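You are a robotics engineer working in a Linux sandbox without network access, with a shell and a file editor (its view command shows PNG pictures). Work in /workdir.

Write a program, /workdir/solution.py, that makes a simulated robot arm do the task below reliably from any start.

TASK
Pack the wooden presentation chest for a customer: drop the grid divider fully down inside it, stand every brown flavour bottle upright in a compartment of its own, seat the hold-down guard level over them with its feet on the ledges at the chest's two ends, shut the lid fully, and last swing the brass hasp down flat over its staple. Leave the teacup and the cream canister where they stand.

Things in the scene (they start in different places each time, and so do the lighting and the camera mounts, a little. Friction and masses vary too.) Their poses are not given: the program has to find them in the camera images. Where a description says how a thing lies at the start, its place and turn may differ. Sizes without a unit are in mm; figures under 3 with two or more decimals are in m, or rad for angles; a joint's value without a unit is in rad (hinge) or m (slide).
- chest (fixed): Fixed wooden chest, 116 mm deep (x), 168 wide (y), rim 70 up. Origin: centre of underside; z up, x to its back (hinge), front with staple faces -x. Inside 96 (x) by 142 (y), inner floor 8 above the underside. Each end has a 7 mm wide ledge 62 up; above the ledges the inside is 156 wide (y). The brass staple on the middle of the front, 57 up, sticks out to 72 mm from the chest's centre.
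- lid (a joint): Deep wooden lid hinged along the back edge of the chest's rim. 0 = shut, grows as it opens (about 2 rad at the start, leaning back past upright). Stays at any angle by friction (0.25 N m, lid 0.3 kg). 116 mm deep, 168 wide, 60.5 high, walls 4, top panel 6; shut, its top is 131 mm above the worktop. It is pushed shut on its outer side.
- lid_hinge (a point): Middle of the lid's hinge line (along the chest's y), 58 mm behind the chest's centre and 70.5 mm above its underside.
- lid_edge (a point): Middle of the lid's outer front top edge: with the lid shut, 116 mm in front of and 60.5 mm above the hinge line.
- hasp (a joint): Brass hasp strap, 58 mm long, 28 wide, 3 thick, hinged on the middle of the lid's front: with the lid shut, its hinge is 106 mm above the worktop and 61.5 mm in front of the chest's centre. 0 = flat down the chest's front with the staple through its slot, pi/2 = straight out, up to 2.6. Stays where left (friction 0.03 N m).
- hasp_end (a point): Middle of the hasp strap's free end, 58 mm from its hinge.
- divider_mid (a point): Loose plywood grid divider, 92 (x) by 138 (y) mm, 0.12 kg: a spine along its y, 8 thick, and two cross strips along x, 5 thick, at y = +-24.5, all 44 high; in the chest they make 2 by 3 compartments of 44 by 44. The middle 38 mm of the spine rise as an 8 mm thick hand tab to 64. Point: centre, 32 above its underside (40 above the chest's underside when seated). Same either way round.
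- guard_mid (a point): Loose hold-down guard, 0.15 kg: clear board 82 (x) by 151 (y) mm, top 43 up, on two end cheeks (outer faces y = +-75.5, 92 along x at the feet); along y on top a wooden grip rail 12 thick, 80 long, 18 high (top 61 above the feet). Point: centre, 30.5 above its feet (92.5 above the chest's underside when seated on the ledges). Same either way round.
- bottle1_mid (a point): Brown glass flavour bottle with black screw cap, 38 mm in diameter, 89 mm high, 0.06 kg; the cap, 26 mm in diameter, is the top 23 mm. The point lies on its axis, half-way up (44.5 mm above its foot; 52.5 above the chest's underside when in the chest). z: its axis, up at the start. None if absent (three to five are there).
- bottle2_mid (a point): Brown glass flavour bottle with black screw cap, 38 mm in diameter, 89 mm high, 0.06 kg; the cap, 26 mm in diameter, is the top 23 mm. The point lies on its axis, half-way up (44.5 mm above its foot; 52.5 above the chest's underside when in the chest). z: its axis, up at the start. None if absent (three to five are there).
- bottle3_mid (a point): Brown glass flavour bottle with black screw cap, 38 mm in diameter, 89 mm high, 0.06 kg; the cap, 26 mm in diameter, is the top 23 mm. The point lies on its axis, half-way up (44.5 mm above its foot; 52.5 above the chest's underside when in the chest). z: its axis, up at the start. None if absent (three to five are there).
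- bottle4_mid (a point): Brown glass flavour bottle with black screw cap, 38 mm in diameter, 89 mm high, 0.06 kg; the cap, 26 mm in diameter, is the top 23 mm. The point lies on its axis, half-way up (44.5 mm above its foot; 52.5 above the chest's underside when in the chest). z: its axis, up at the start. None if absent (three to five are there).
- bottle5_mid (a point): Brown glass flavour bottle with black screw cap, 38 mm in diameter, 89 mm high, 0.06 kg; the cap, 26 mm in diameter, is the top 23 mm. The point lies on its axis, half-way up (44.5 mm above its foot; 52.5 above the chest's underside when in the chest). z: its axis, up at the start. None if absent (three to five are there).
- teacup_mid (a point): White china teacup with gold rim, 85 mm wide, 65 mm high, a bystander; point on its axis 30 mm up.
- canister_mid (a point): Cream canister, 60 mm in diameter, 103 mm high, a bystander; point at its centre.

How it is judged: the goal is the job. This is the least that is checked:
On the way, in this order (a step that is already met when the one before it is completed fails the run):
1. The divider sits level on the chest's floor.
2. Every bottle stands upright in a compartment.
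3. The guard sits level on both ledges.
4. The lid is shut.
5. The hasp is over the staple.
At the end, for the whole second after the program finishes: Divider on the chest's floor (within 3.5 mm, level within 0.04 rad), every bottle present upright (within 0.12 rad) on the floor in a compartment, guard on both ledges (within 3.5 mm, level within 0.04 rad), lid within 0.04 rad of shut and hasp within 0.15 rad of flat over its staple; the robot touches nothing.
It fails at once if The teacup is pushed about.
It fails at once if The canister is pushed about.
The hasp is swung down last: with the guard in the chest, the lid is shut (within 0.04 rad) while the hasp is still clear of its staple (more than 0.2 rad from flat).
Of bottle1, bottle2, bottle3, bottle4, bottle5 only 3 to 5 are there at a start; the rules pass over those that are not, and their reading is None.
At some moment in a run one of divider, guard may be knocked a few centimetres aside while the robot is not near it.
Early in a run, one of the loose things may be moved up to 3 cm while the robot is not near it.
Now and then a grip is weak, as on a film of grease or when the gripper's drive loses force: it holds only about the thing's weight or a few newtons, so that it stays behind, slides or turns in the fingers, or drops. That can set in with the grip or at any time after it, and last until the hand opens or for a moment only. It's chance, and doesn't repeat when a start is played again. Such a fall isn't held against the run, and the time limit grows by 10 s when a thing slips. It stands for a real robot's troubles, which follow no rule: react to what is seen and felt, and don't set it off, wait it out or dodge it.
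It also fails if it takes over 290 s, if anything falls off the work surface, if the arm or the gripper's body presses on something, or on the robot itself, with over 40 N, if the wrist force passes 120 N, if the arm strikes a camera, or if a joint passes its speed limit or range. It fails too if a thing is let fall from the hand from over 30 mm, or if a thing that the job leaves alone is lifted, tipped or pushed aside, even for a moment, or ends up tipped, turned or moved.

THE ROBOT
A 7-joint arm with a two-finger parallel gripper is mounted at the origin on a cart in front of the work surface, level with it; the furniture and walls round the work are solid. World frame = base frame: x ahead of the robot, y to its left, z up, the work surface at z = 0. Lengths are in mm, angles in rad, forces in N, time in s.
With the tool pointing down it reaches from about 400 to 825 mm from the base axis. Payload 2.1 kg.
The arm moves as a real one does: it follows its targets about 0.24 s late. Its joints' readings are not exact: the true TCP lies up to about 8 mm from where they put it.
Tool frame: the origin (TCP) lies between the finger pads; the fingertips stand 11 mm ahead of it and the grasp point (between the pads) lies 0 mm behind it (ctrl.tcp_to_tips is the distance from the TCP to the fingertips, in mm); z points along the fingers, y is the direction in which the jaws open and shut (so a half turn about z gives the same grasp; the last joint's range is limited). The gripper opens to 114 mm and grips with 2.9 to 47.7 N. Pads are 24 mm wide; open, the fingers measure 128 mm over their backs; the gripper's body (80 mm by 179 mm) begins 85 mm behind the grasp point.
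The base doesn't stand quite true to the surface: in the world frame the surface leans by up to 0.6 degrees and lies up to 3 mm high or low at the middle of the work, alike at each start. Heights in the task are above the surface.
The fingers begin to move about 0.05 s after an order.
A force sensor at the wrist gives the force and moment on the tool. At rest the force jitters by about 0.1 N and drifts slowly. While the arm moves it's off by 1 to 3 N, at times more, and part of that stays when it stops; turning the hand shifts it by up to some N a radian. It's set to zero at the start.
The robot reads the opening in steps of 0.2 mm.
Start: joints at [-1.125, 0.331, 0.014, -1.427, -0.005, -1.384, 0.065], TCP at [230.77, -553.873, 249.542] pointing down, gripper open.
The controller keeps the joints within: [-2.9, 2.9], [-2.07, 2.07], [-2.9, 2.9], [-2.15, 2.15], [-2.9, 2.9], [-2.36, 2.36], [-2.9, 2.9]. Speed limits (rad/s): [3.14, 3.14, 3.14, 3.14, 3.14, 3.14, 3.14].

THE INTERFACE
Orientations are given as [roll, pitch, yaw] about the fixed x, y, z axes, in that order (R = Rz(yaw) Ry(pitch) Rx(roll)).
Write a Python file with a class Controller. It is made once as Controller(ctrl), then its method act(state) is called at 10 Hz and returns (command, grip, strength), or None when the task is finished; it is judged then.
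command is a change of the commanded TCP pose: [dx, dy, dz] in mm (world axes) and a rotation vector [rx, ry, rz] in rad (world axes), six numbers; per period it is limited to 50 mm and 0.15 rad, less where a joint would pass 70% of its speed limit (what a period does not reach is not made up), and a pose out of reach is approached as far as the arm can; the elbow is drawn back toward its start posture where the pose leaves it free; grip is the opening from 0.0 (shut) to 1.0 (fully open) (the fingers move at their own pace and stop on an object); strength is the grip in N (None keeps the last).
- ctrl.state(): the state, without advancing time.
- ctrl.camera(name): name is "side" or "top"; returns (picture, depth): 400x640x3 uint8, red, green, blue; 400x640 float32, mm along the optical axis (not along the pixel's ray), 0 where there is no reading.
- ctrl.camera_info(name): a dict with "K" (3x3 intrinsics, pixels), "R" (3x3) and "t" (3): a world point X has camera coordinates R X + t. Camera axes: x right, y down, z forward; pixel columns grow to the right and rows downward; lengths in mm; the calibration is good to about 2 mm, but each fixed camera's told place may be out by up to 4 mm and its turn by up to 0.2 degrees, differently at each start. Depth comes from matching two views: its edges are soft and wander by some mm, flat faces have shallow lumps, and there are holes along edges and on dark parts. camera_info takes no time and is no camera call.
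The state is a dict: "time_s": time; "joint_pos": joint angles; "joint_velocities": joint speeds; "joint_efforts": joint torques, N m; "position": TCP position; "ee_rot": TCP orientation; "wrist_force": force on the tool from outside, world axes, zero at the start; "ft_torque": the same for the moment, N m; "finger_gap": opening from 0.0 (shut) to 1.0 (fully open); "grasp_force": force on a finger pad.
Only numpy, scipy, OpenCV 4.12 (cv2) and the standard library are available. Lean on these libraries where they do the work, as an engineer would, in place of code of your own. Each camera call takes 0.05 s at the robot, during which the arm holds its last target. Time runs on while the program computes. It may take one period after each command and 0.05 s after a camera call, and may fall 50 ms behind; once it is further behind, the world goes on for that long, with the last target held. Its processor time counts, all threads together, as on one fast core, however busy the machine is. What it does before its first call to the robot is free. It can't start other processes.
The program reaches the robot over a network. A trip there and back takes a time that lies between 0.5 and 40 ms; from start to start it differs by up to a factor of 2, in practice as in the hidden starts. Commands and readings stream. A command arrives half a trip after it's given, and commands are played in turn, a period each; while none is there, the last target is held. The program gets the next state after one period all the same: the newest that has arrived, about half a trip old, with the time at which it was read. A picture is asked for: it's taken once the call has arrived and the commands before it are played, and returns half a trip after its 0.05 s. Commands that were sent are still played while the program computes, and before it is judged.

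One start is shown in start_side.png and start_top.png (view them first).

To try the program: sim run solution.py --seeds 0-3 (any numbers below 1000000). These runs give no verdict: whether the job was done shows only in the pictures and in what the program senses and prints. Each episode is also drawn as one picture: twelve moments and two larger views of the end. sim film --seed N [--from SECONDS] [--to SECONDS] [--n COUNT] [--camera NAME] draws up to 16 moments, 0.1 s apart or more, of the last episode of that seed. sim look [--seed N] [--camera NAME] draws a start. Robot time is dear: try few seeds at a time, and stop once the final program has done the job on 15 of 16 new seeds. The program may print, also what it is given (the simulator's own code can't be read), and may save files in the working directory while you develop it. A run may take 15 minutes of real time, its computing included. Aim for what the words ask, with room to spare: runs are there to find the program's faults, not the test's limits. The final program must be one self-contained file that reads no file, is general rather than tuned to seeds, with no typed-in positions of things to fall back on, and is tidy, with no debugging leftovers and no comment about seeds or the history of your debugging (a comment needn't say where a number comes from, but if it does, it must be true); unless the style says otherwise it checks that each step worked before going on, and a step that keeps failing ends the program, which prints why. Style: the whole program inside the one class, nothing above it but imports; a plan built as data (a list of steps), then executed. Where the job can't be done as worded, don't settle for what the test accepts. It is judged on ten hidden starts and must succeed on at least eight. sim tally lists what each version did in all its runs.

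```bash
cd /workdir; ls -la; sim --help; nproc; python3 -V
```

View /workdir/start_side.png

View /workdir/start_top.png

```text
total 672
drwxr-xr-x  3 agent agent   4096 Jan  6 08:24 .
drwxr-xr-x 23 root  root    4096 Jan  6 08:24 ..
drwxr-xr-x  2 agent agent   4096 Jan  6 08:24 pics
-rw-r--r--  1 agent agent 344231 Jan  1  1970 start_side.png
-rw-r--r--  1 agent agent 326204 Jan  1  1970 start_top.png
usage: sim [-h] {run,look,film,tally} ...

positional arguments:
  {run,look,film,tally}

options:
  -h, --help            show this help message and exit
4
Python 3.13.15
```

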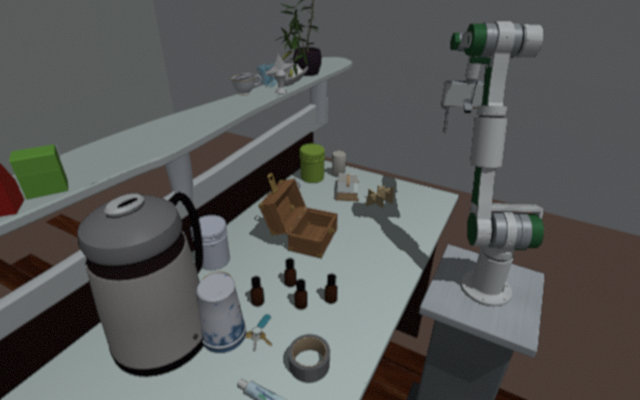

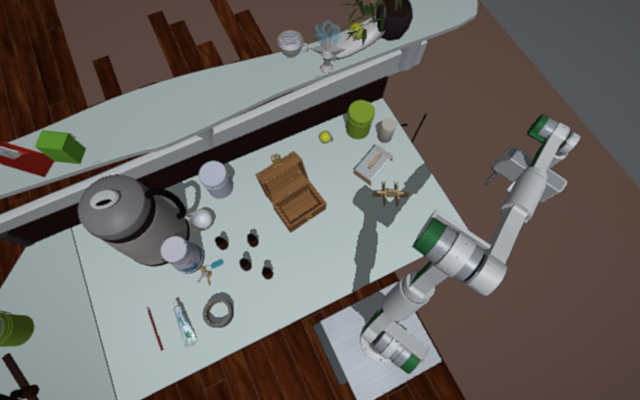

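```bash
cd /workdir; for c in run look film tally; do sim $c --help; done; ls pics; python3 -c "import numpy,scipy,cv2;print(numpy.__version__,scipy.__version__,cv2.__version__)"; pip list 2>/dev/null; sim tally
```

```text
usage: sim run [-h] [--seeds SEEDS] [--film] program

positional arguments:
  program

options:
  -h, --help     show this help message and exit
  --seeds SEEDS
  --film
usage: sim look [-h] [--seed SEED] [--camera CAMERA]

options:
  -h, --help       show this help message and exit
  --seed SEED
  --camera CAMERA
usage: sim film [-h] [--seed SEED] [--from START] [--to STOP] [--n N]
                [--camera CAMERA]

options:
  -h, --help       show this help message and exit
  --seed SEED
  --from START
  --to STOP
  --n N
  --camera CAMERA
usage: sim tally [-h] [program]

positional arguments:
  program

options:
  -h, --help  show this help message and exit
2.3.5 1.16.1 4.12.0
no runs yet
```

```bash
cd /workdir; mkdir -p data dev; cat > dev/probe.py <<'E'
import numpy as np, pickle, time, os
class Controller:
    def __init__(s, ctrl):
        s.c=ctrl
        print([a for a in dir(ctrl) if not a.startswith('_')], ctrl.tcp_to_tips)
    def act(s, st):
        d={'state':st}
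        for n in ('side','top'):
            d[n]=[s.c.camera(n) for _ in range(6)]
            d[n+'_info']=s.c.camera_info(n)
        print(st, s.c.state()['time_s'])
        print(d['top_info'],d['side_info'])
        k=len(os.listdir('/workdir/data'))
        pickle.dump(d,open('/workdir/data/p%d_%d.pkl'%(k,os.getpid()),'wb'))
        return None
E
time sim run dev/probe.py --seeds 0; ls data pics
```

```text
seed 0: ran (1.95 s)
  peaks (forces smoothed over 0.04 s; joint_speed as a share of its limit): {'wrist_N': 0.23, 'joint_speed': 0.0}
  printed:
    ['IKError', 'camera', 'camera_info', 'state', 'tcp_to_tips'] 11.0
    {'time_s': 0.0, 'joint_pos': array([-1.12377034,  0.33474604,  0.01734293, -1.4314301 , -0.00449827,
           -1.3803339 ,  0.0666254 ]), 'joint_velocities': array([ 0.00271378,  0.00351403, -0.00044876, -0.00243639, -0.00204241,
            0.00589794,  0.00112754]), 'joint_efforts': array([ -0.20128053, -19.31521947,  -1.01630163,  10.01931819,
            -0.57109529,  -0.02355916,   0.05203978]), 'position': array([ 233.0101085 , -552.61770887,  245.07156139]), 'ee_rot': array([-3.14063489,  0.0049424 , -1.1731367 ]), 'wrist_force': array([0., 0., 0.]), 'ft_torque': array([-0.00224682, -0.00145333, -0.00337958]), 'grasp_force': 0.0, 'finger_gap': 1.0002466091245377} 0.65
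    {'K': array([[372.03745612,   0.        , 315.41327552],
           [  0.        , 372.03745612, 196.48168004],
           [  0.        ,   0.        ,   1.        ]]), 'R': array([[-0.44862557, -0.89371908, -0.00113749],
           [-0.83124557,  0.41773219, -0.36678417],
           [ 0.32827718, -0.16360322, -0.93030537]]), 't': array([ 244.39912044,  494.18141602, 1282.73946208])} {'K': array([[397.61358123,   0.        , 325.38792588],
           [  0.        , 397.61358123, 191.99647399],
           [  0.        ,   0.        ,   1.        ]]), 'R': array([[-0.89350584, -0.44857104, -0.02076842],
           [-0.21406621,  0.46614128, -0.85842179],
           [ 0.39474417, -0.76255907, -0.51252386]]), 't': array([ 451.37023267,  250.65873423, 1191.94178441])}
1 run
data:
p0_886.pkl

pics:

real	0m9.883s
user	0m0.027s
sys	0m0.008s
```

```bash
cd /workdir; rm data/*; sed -i 's/^        print(.*$/        pass/' dev/probe.py; for s in 0 1 2 3 4 5 6 7 8 9 10 11; do sim run dev/probe.py --seeds $s | head -1; mv data/p*.pkl data/s$s.pk; done; ls data pics; sim look --seed 1; ls pics
```

```text
seed 0: ran (1.95 s)
seed 1: ran (1.95 s)
seed 2: ran (1.97 s)
seed 3: ran (1.93 s)
seed 4: ran (1.94 s)
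seed 5: ran (1.94 s)
seed 6: ran (1.94 s)
seed 7: ran (1.93 s)
seed 8: ran (1.96 s)
seed 9: ran (1.94 s)
seed 10: ran (1.94 s)
seed 11: ran (1.94 s)
data:
s0.pk
s1.pk
s10.pk
s11.pk
s2.pk
s3.pk
s4.pk
s5.pk
s6.pk
s7.pk
s8.pk
s9.pk

pics:
picture: /workdir/pics/look_1.png
look_1.png
```

```bash
cd /workdir; cat > dev/v.py <<'E'
import pickle,numpy as np,cv2
ims=[];ims2=[]
for s in range(12):
    d=pickle.load(open(f'data/s{s}.pk','rb'))
    ims.append(cv2.resize(d['top'][0][0][80:340,120:480],None,fx=1.5,fy=1.5))
    ims2.append(cv2.resize(d['side'][0][0][120:380,120:480],None,fx=1.5,fy=1.5))
    for n in ('top','side'):
        i=d[n+'_info'];print(s,n,(-i['R'].T@i['t']).round(),i['K'][0,0].round(),end=' ')
    print(d['state']['position'].round(1))
for n,I in (('a',ims),('b',ims2)):
    cv2.imwrite(f'pics/{n}.png',np.vstack([np.hstack(I[i*3:i*3+3]) for i in range(4)])[...,::-1])
E
python3 dev/v.py
```

View /workdir/pics/a.png

View /workdir/pics/b.png

View /workdir/pics/look_1.png

```text
0 top [  99.  222. 1375.] 372.0 0 side [-14. 995. 835.] 398.0 [ 233.  -552.6  245.1]
1 top [ 102.  210. 1372.] 372.0 1 side [   4. 1000.  859.] 398.0 [ 233.  -552.6  245.1]
2 top [  86.  204. 1399.] 372.0 2 side [  8. 993. 853.] 398.0 [ 233.  -552.6  245.1]
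3 top [ 101.  203. 1394.] 372.0 3 side [-14. 990. 849.] 398.0 [ 233.  -552.6  245.1]
4 top [ 103.  209. 1369.] 372.0 4 side [  -7. 1002.  859.] 398.0 [ 233.  -552.6  245.1]
5 top [  77.  209. 1399.] 372.0 5 side [ 16. 990. 843.] 398.0 [ 233.  -552.6  245.1]
6 top [  86.  190. 1398.] 372.0 6 side [-10. 988. 858.] 398.0 [ 233.  -552.6  245.1]
7 top [ 103.  220. 1368.] 372.0 7 side [-11. 974. 828.] 398.0 [ 233.  -552.6  245.1]
8 top [  76.  217. 1389.] 372.0 8 side [  15. 1004.  851.] 398.0 [ 233.  -552.6  245.1]
9 top [  73.  204. 1395.] 372.0 9 side [  6. 974. 843.] 398.0 [ 233.  -552.6  245.1]
10 top [  89.  207. 1402.] 372.0 10 side [1.000e+00 1.013e+03 8.340e+02] 398.0 [ 233.  -552.6  245.1]
11 top [  79.  208. 1369.] 372.0 11 side [ -9. 992. 838.] 398.0 [ 233.  -552.6  245.1]
```

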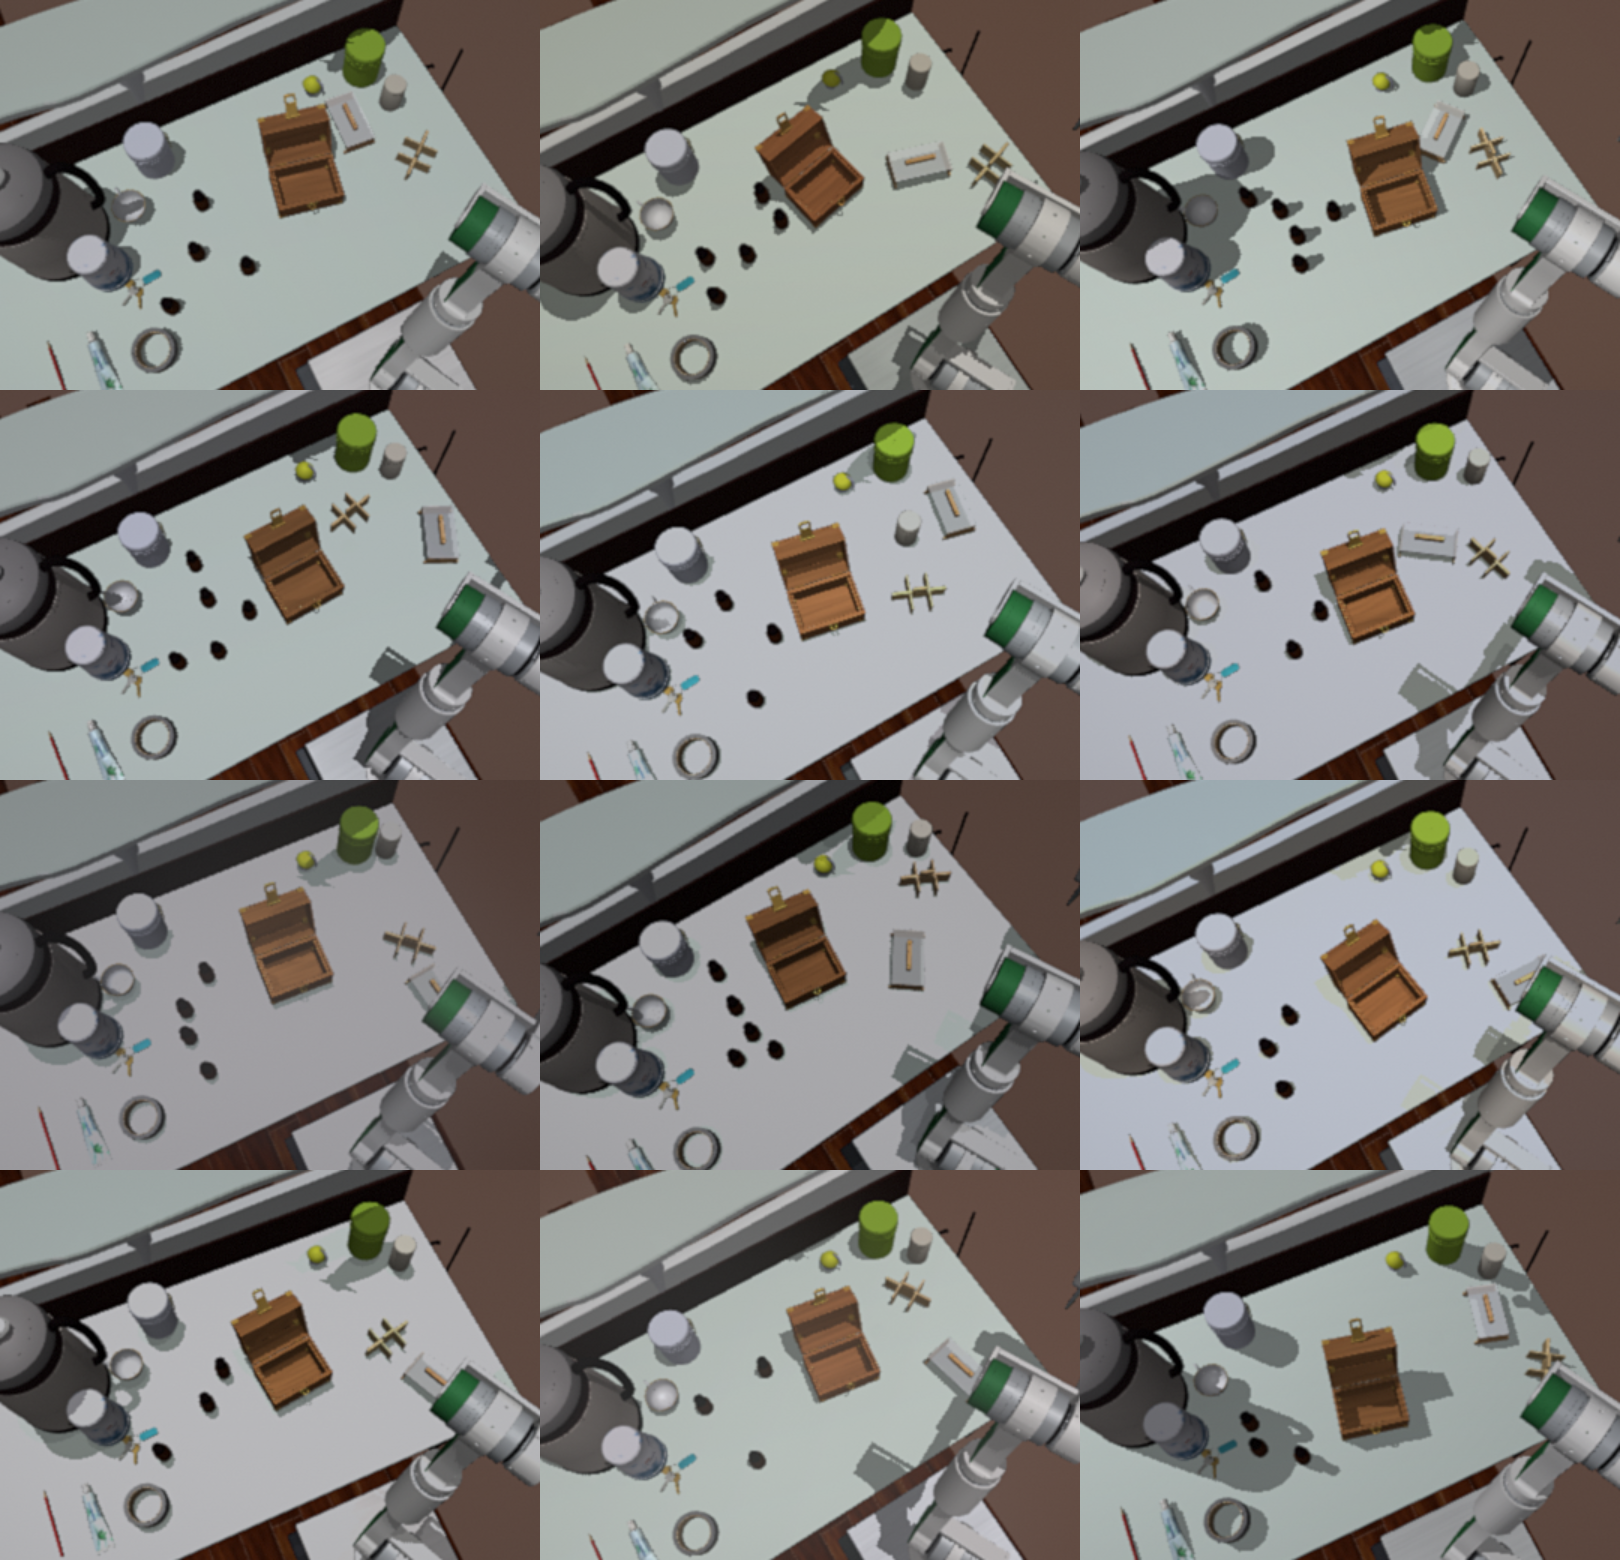

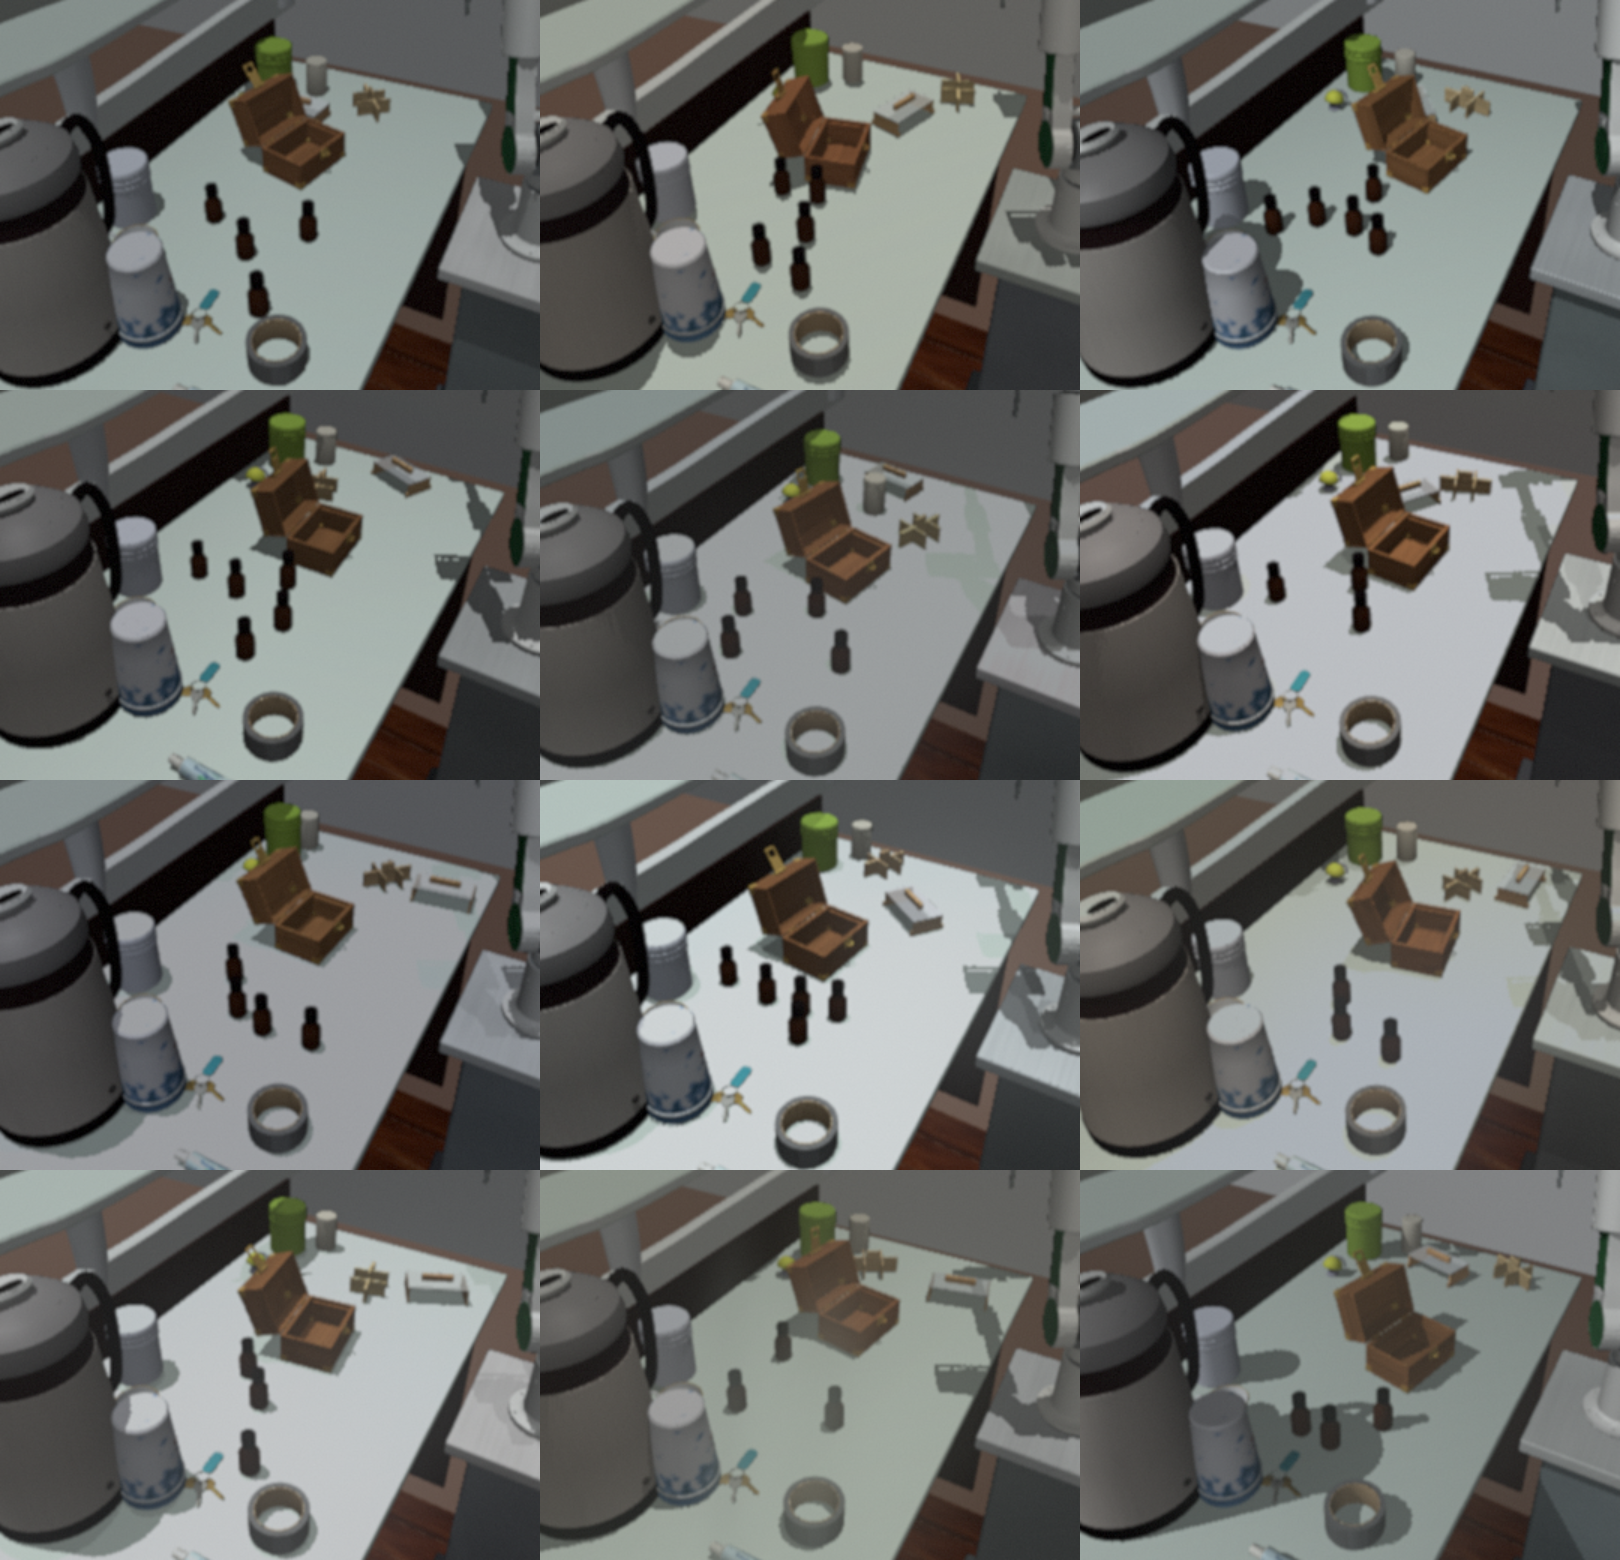

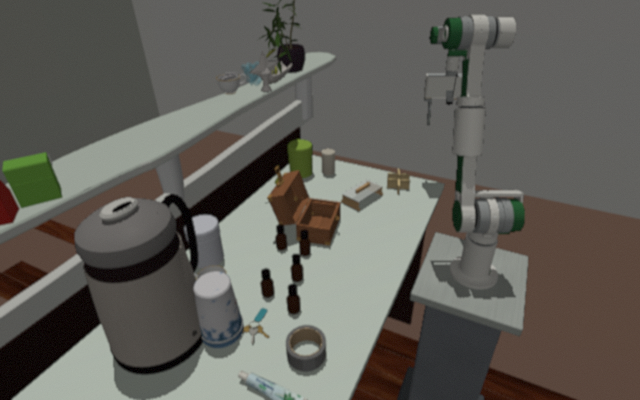

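```bash
cd /workdir; cat > dev/u.py <<'E'
import pickle,numpy as np,cv2
def load(s): return pickle.load(open(f'/workdir/data/s{s}.pk','rb'))
def cloud(dep,i):
    v,u=np.mgrid[:400,:640]
    K=i['K'];P=np.stack([(u-K[0,2])/K[0,0]*dep,(v-K[1,2])/K[1,1]*dep,dep],-1)
    return (P-i['t'])@i['R']
def cm(z,lo,hi,ok=None):
    im=cv2.applyColorMap(np.clip((z-lo)/(hi-lo)*255,0,255).astype(np.uint8),cv2.COLORMAP_TURBO)
    if ok is not None: im[~ok]=0
    return im
E
cat > dev/v2.py <<'E'
import sys;sys.path.insert(0,'dev')
from u import *
d=load(3)
rows=[]
for n,(y0,y1,x0,x1) in (('top',(110,290,200,440)),('side',(140,320,230,470))):
    D=np.array([x[1] for x in d[n]]);I=np.array([x[0] for x in d[n]]).astype(float)
    ok=(D>0).all(0)
    print(n,'temporal depth std',np.median(D.std(0)[y0:y1,x0:x1][ok[y0:y1,x0:x1]]),'img std',I.std(0).mean())
    Dm=D.sum(0)/np.maximum((D>0).sum(0),1)
    f=lambda im:cv2.resize(im[y0:y1,x0:x1],None,fx=4,fy=4,interpolation=cv2.INTER_NEAREST)
    rows.append(np.vstack([f(I.mean(0).astype(np.uint8)[...,::-1]),f(cm(cloud(D[0],d[n+'_info'])[...,2],-10,110,D[0]>0)),f(cm(cloud(Dm,d[n+'_info'])[...,2],-10,10,Dm>0))]))
cv2.imwrite('pics/a.png',np.hstack(rows))
E
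python3 dev/v2.py
```

View /workdir/pics/a.png

```text
top temporal depth std 3.061072 img std 0.6008203998567049
side temporal depth std 3.0669503 img std 1.0915483819074956
```

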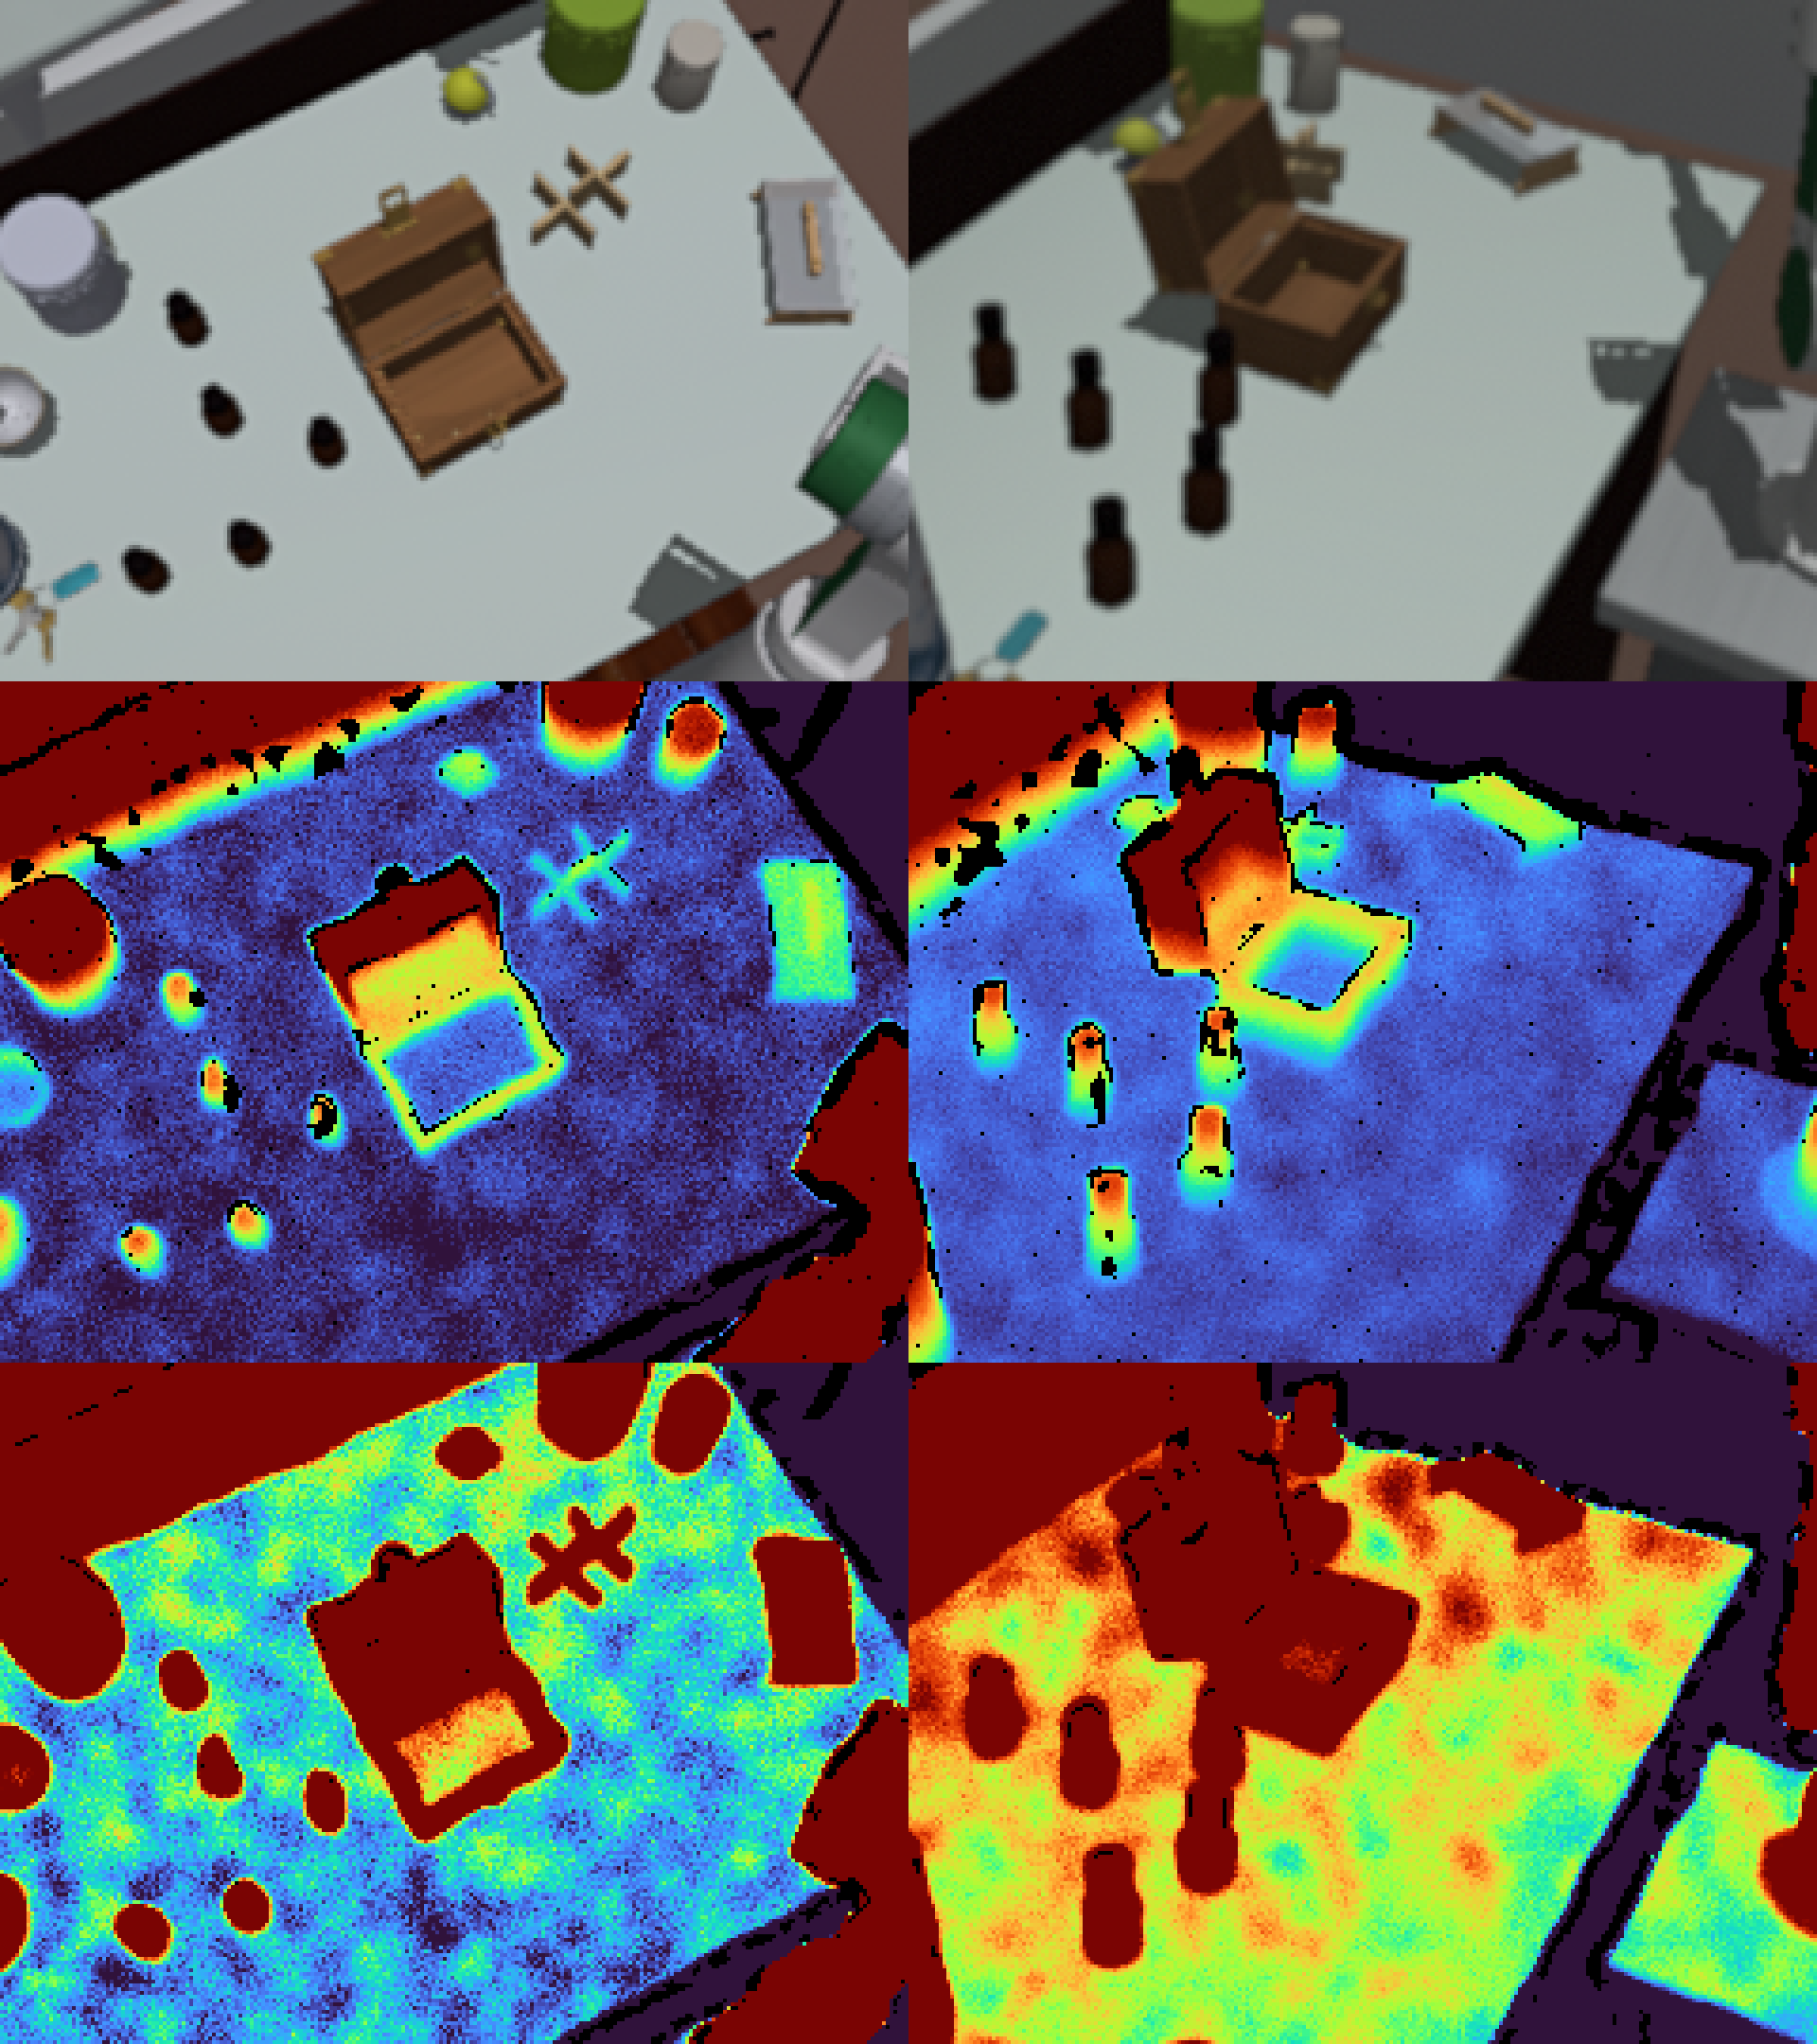

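```bash
cd /workdir; cat > dev/v3.py <<'E'
import sys;sys.path.insert(0,'dev')
from u import *
for s in range(4): print(load(s)['state']['joint_pos'])
d=load(3)
H=np.full((700,600),-100.)
for n in ('top','side'):
    D=np.array([x[1] for x in d[n]]);Dm=D.sum(0)/np.maximum((D>0).sum(0),1)
    P=cloud(Dm,d[n+'_info'])[Dm>0]
    i=((800-P[:,1])/2).astype(int);j=((P[:,0]+100)/2).astype(int)
    k=(i>=0)&(i<700)&(j>=0)&(j<600)
    np.maximum.at(H,(i[k],j[k]),P[k,2])
H=cv2.dilate(H,np.ones((2,2)))
im=cv2.resize(cm(H,-20,600,H>-50),None,fx=2,fy=2,interpolation=0)
for x in range(0,1100,100): cv2.line(im,(x+100,0),(x+100,1400),(128,128,128),1);cv2.putText(im,str(x),(x+100,15),0,.5,(255,255,255))
for y in range(-600,800,100): cv2.line(im,(0,800-y),(1200,800-y),(128,128,128),1);cv2.putText(im,str(y),(0,800-y),0,.5,(255,255,255))
cv2.imwrite('pics/a.png',im)
for y in (-300,0,300): print(y,[(x,int(H[(800-y)//2-3:(800-y)//2+3,(x+100)//2-2:(x+100)//2+3].max())) for x in range(760,1080,20)])
E
python3 dev/v3.py
```

View /workdir/pics/a.png

```text
[-1.12377034  0.33474604  0.01734293 -1.4314301  -0.00449827 -1.3803339
  0.0666254 ]
[-1.12375738  0.33475793  0.01732485 -1.43144301 -0.00449461 -1.38029961
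  0.06659978]
[-1.12373993  0.33475837  0.01733319 -1.43143131 -0.00450872 -1.38028921
  0.06660842]
[-1.1237525   0.33475604  0.01732024 -1.43143278 -0.00447716 -1.38030644
  0.0666125 ]
-300 [(760, 147), (780, 148), (800, 149), (820, 450), (840, 422), (860, 490), (880, 464), (900, 445), (920, 424), (940, 402), (960, 451), (980, -100), (1000, -100), (1020, 385), (1040, 345), (1060, -100)]
0 [(760, 2), (780, 4), (800, 397), (820, 414), (840, 415), (860, 415), (880, 413), (900, 411), (920, 411), (940, 412), (960, 414), (980, 385), (1000, -100), (1020, 82), (1040, 313), (1060, -100)]
300 [(760, 145), (780, 144), (800, 413), (820, 413), (840, 413), (860, 411), (880, 411), (900, 411), (920, 413), (940, 414), (960, 414), (980, 413), (1000, 414), (1020, 382), (1040, 366), (1060, -100)]
```

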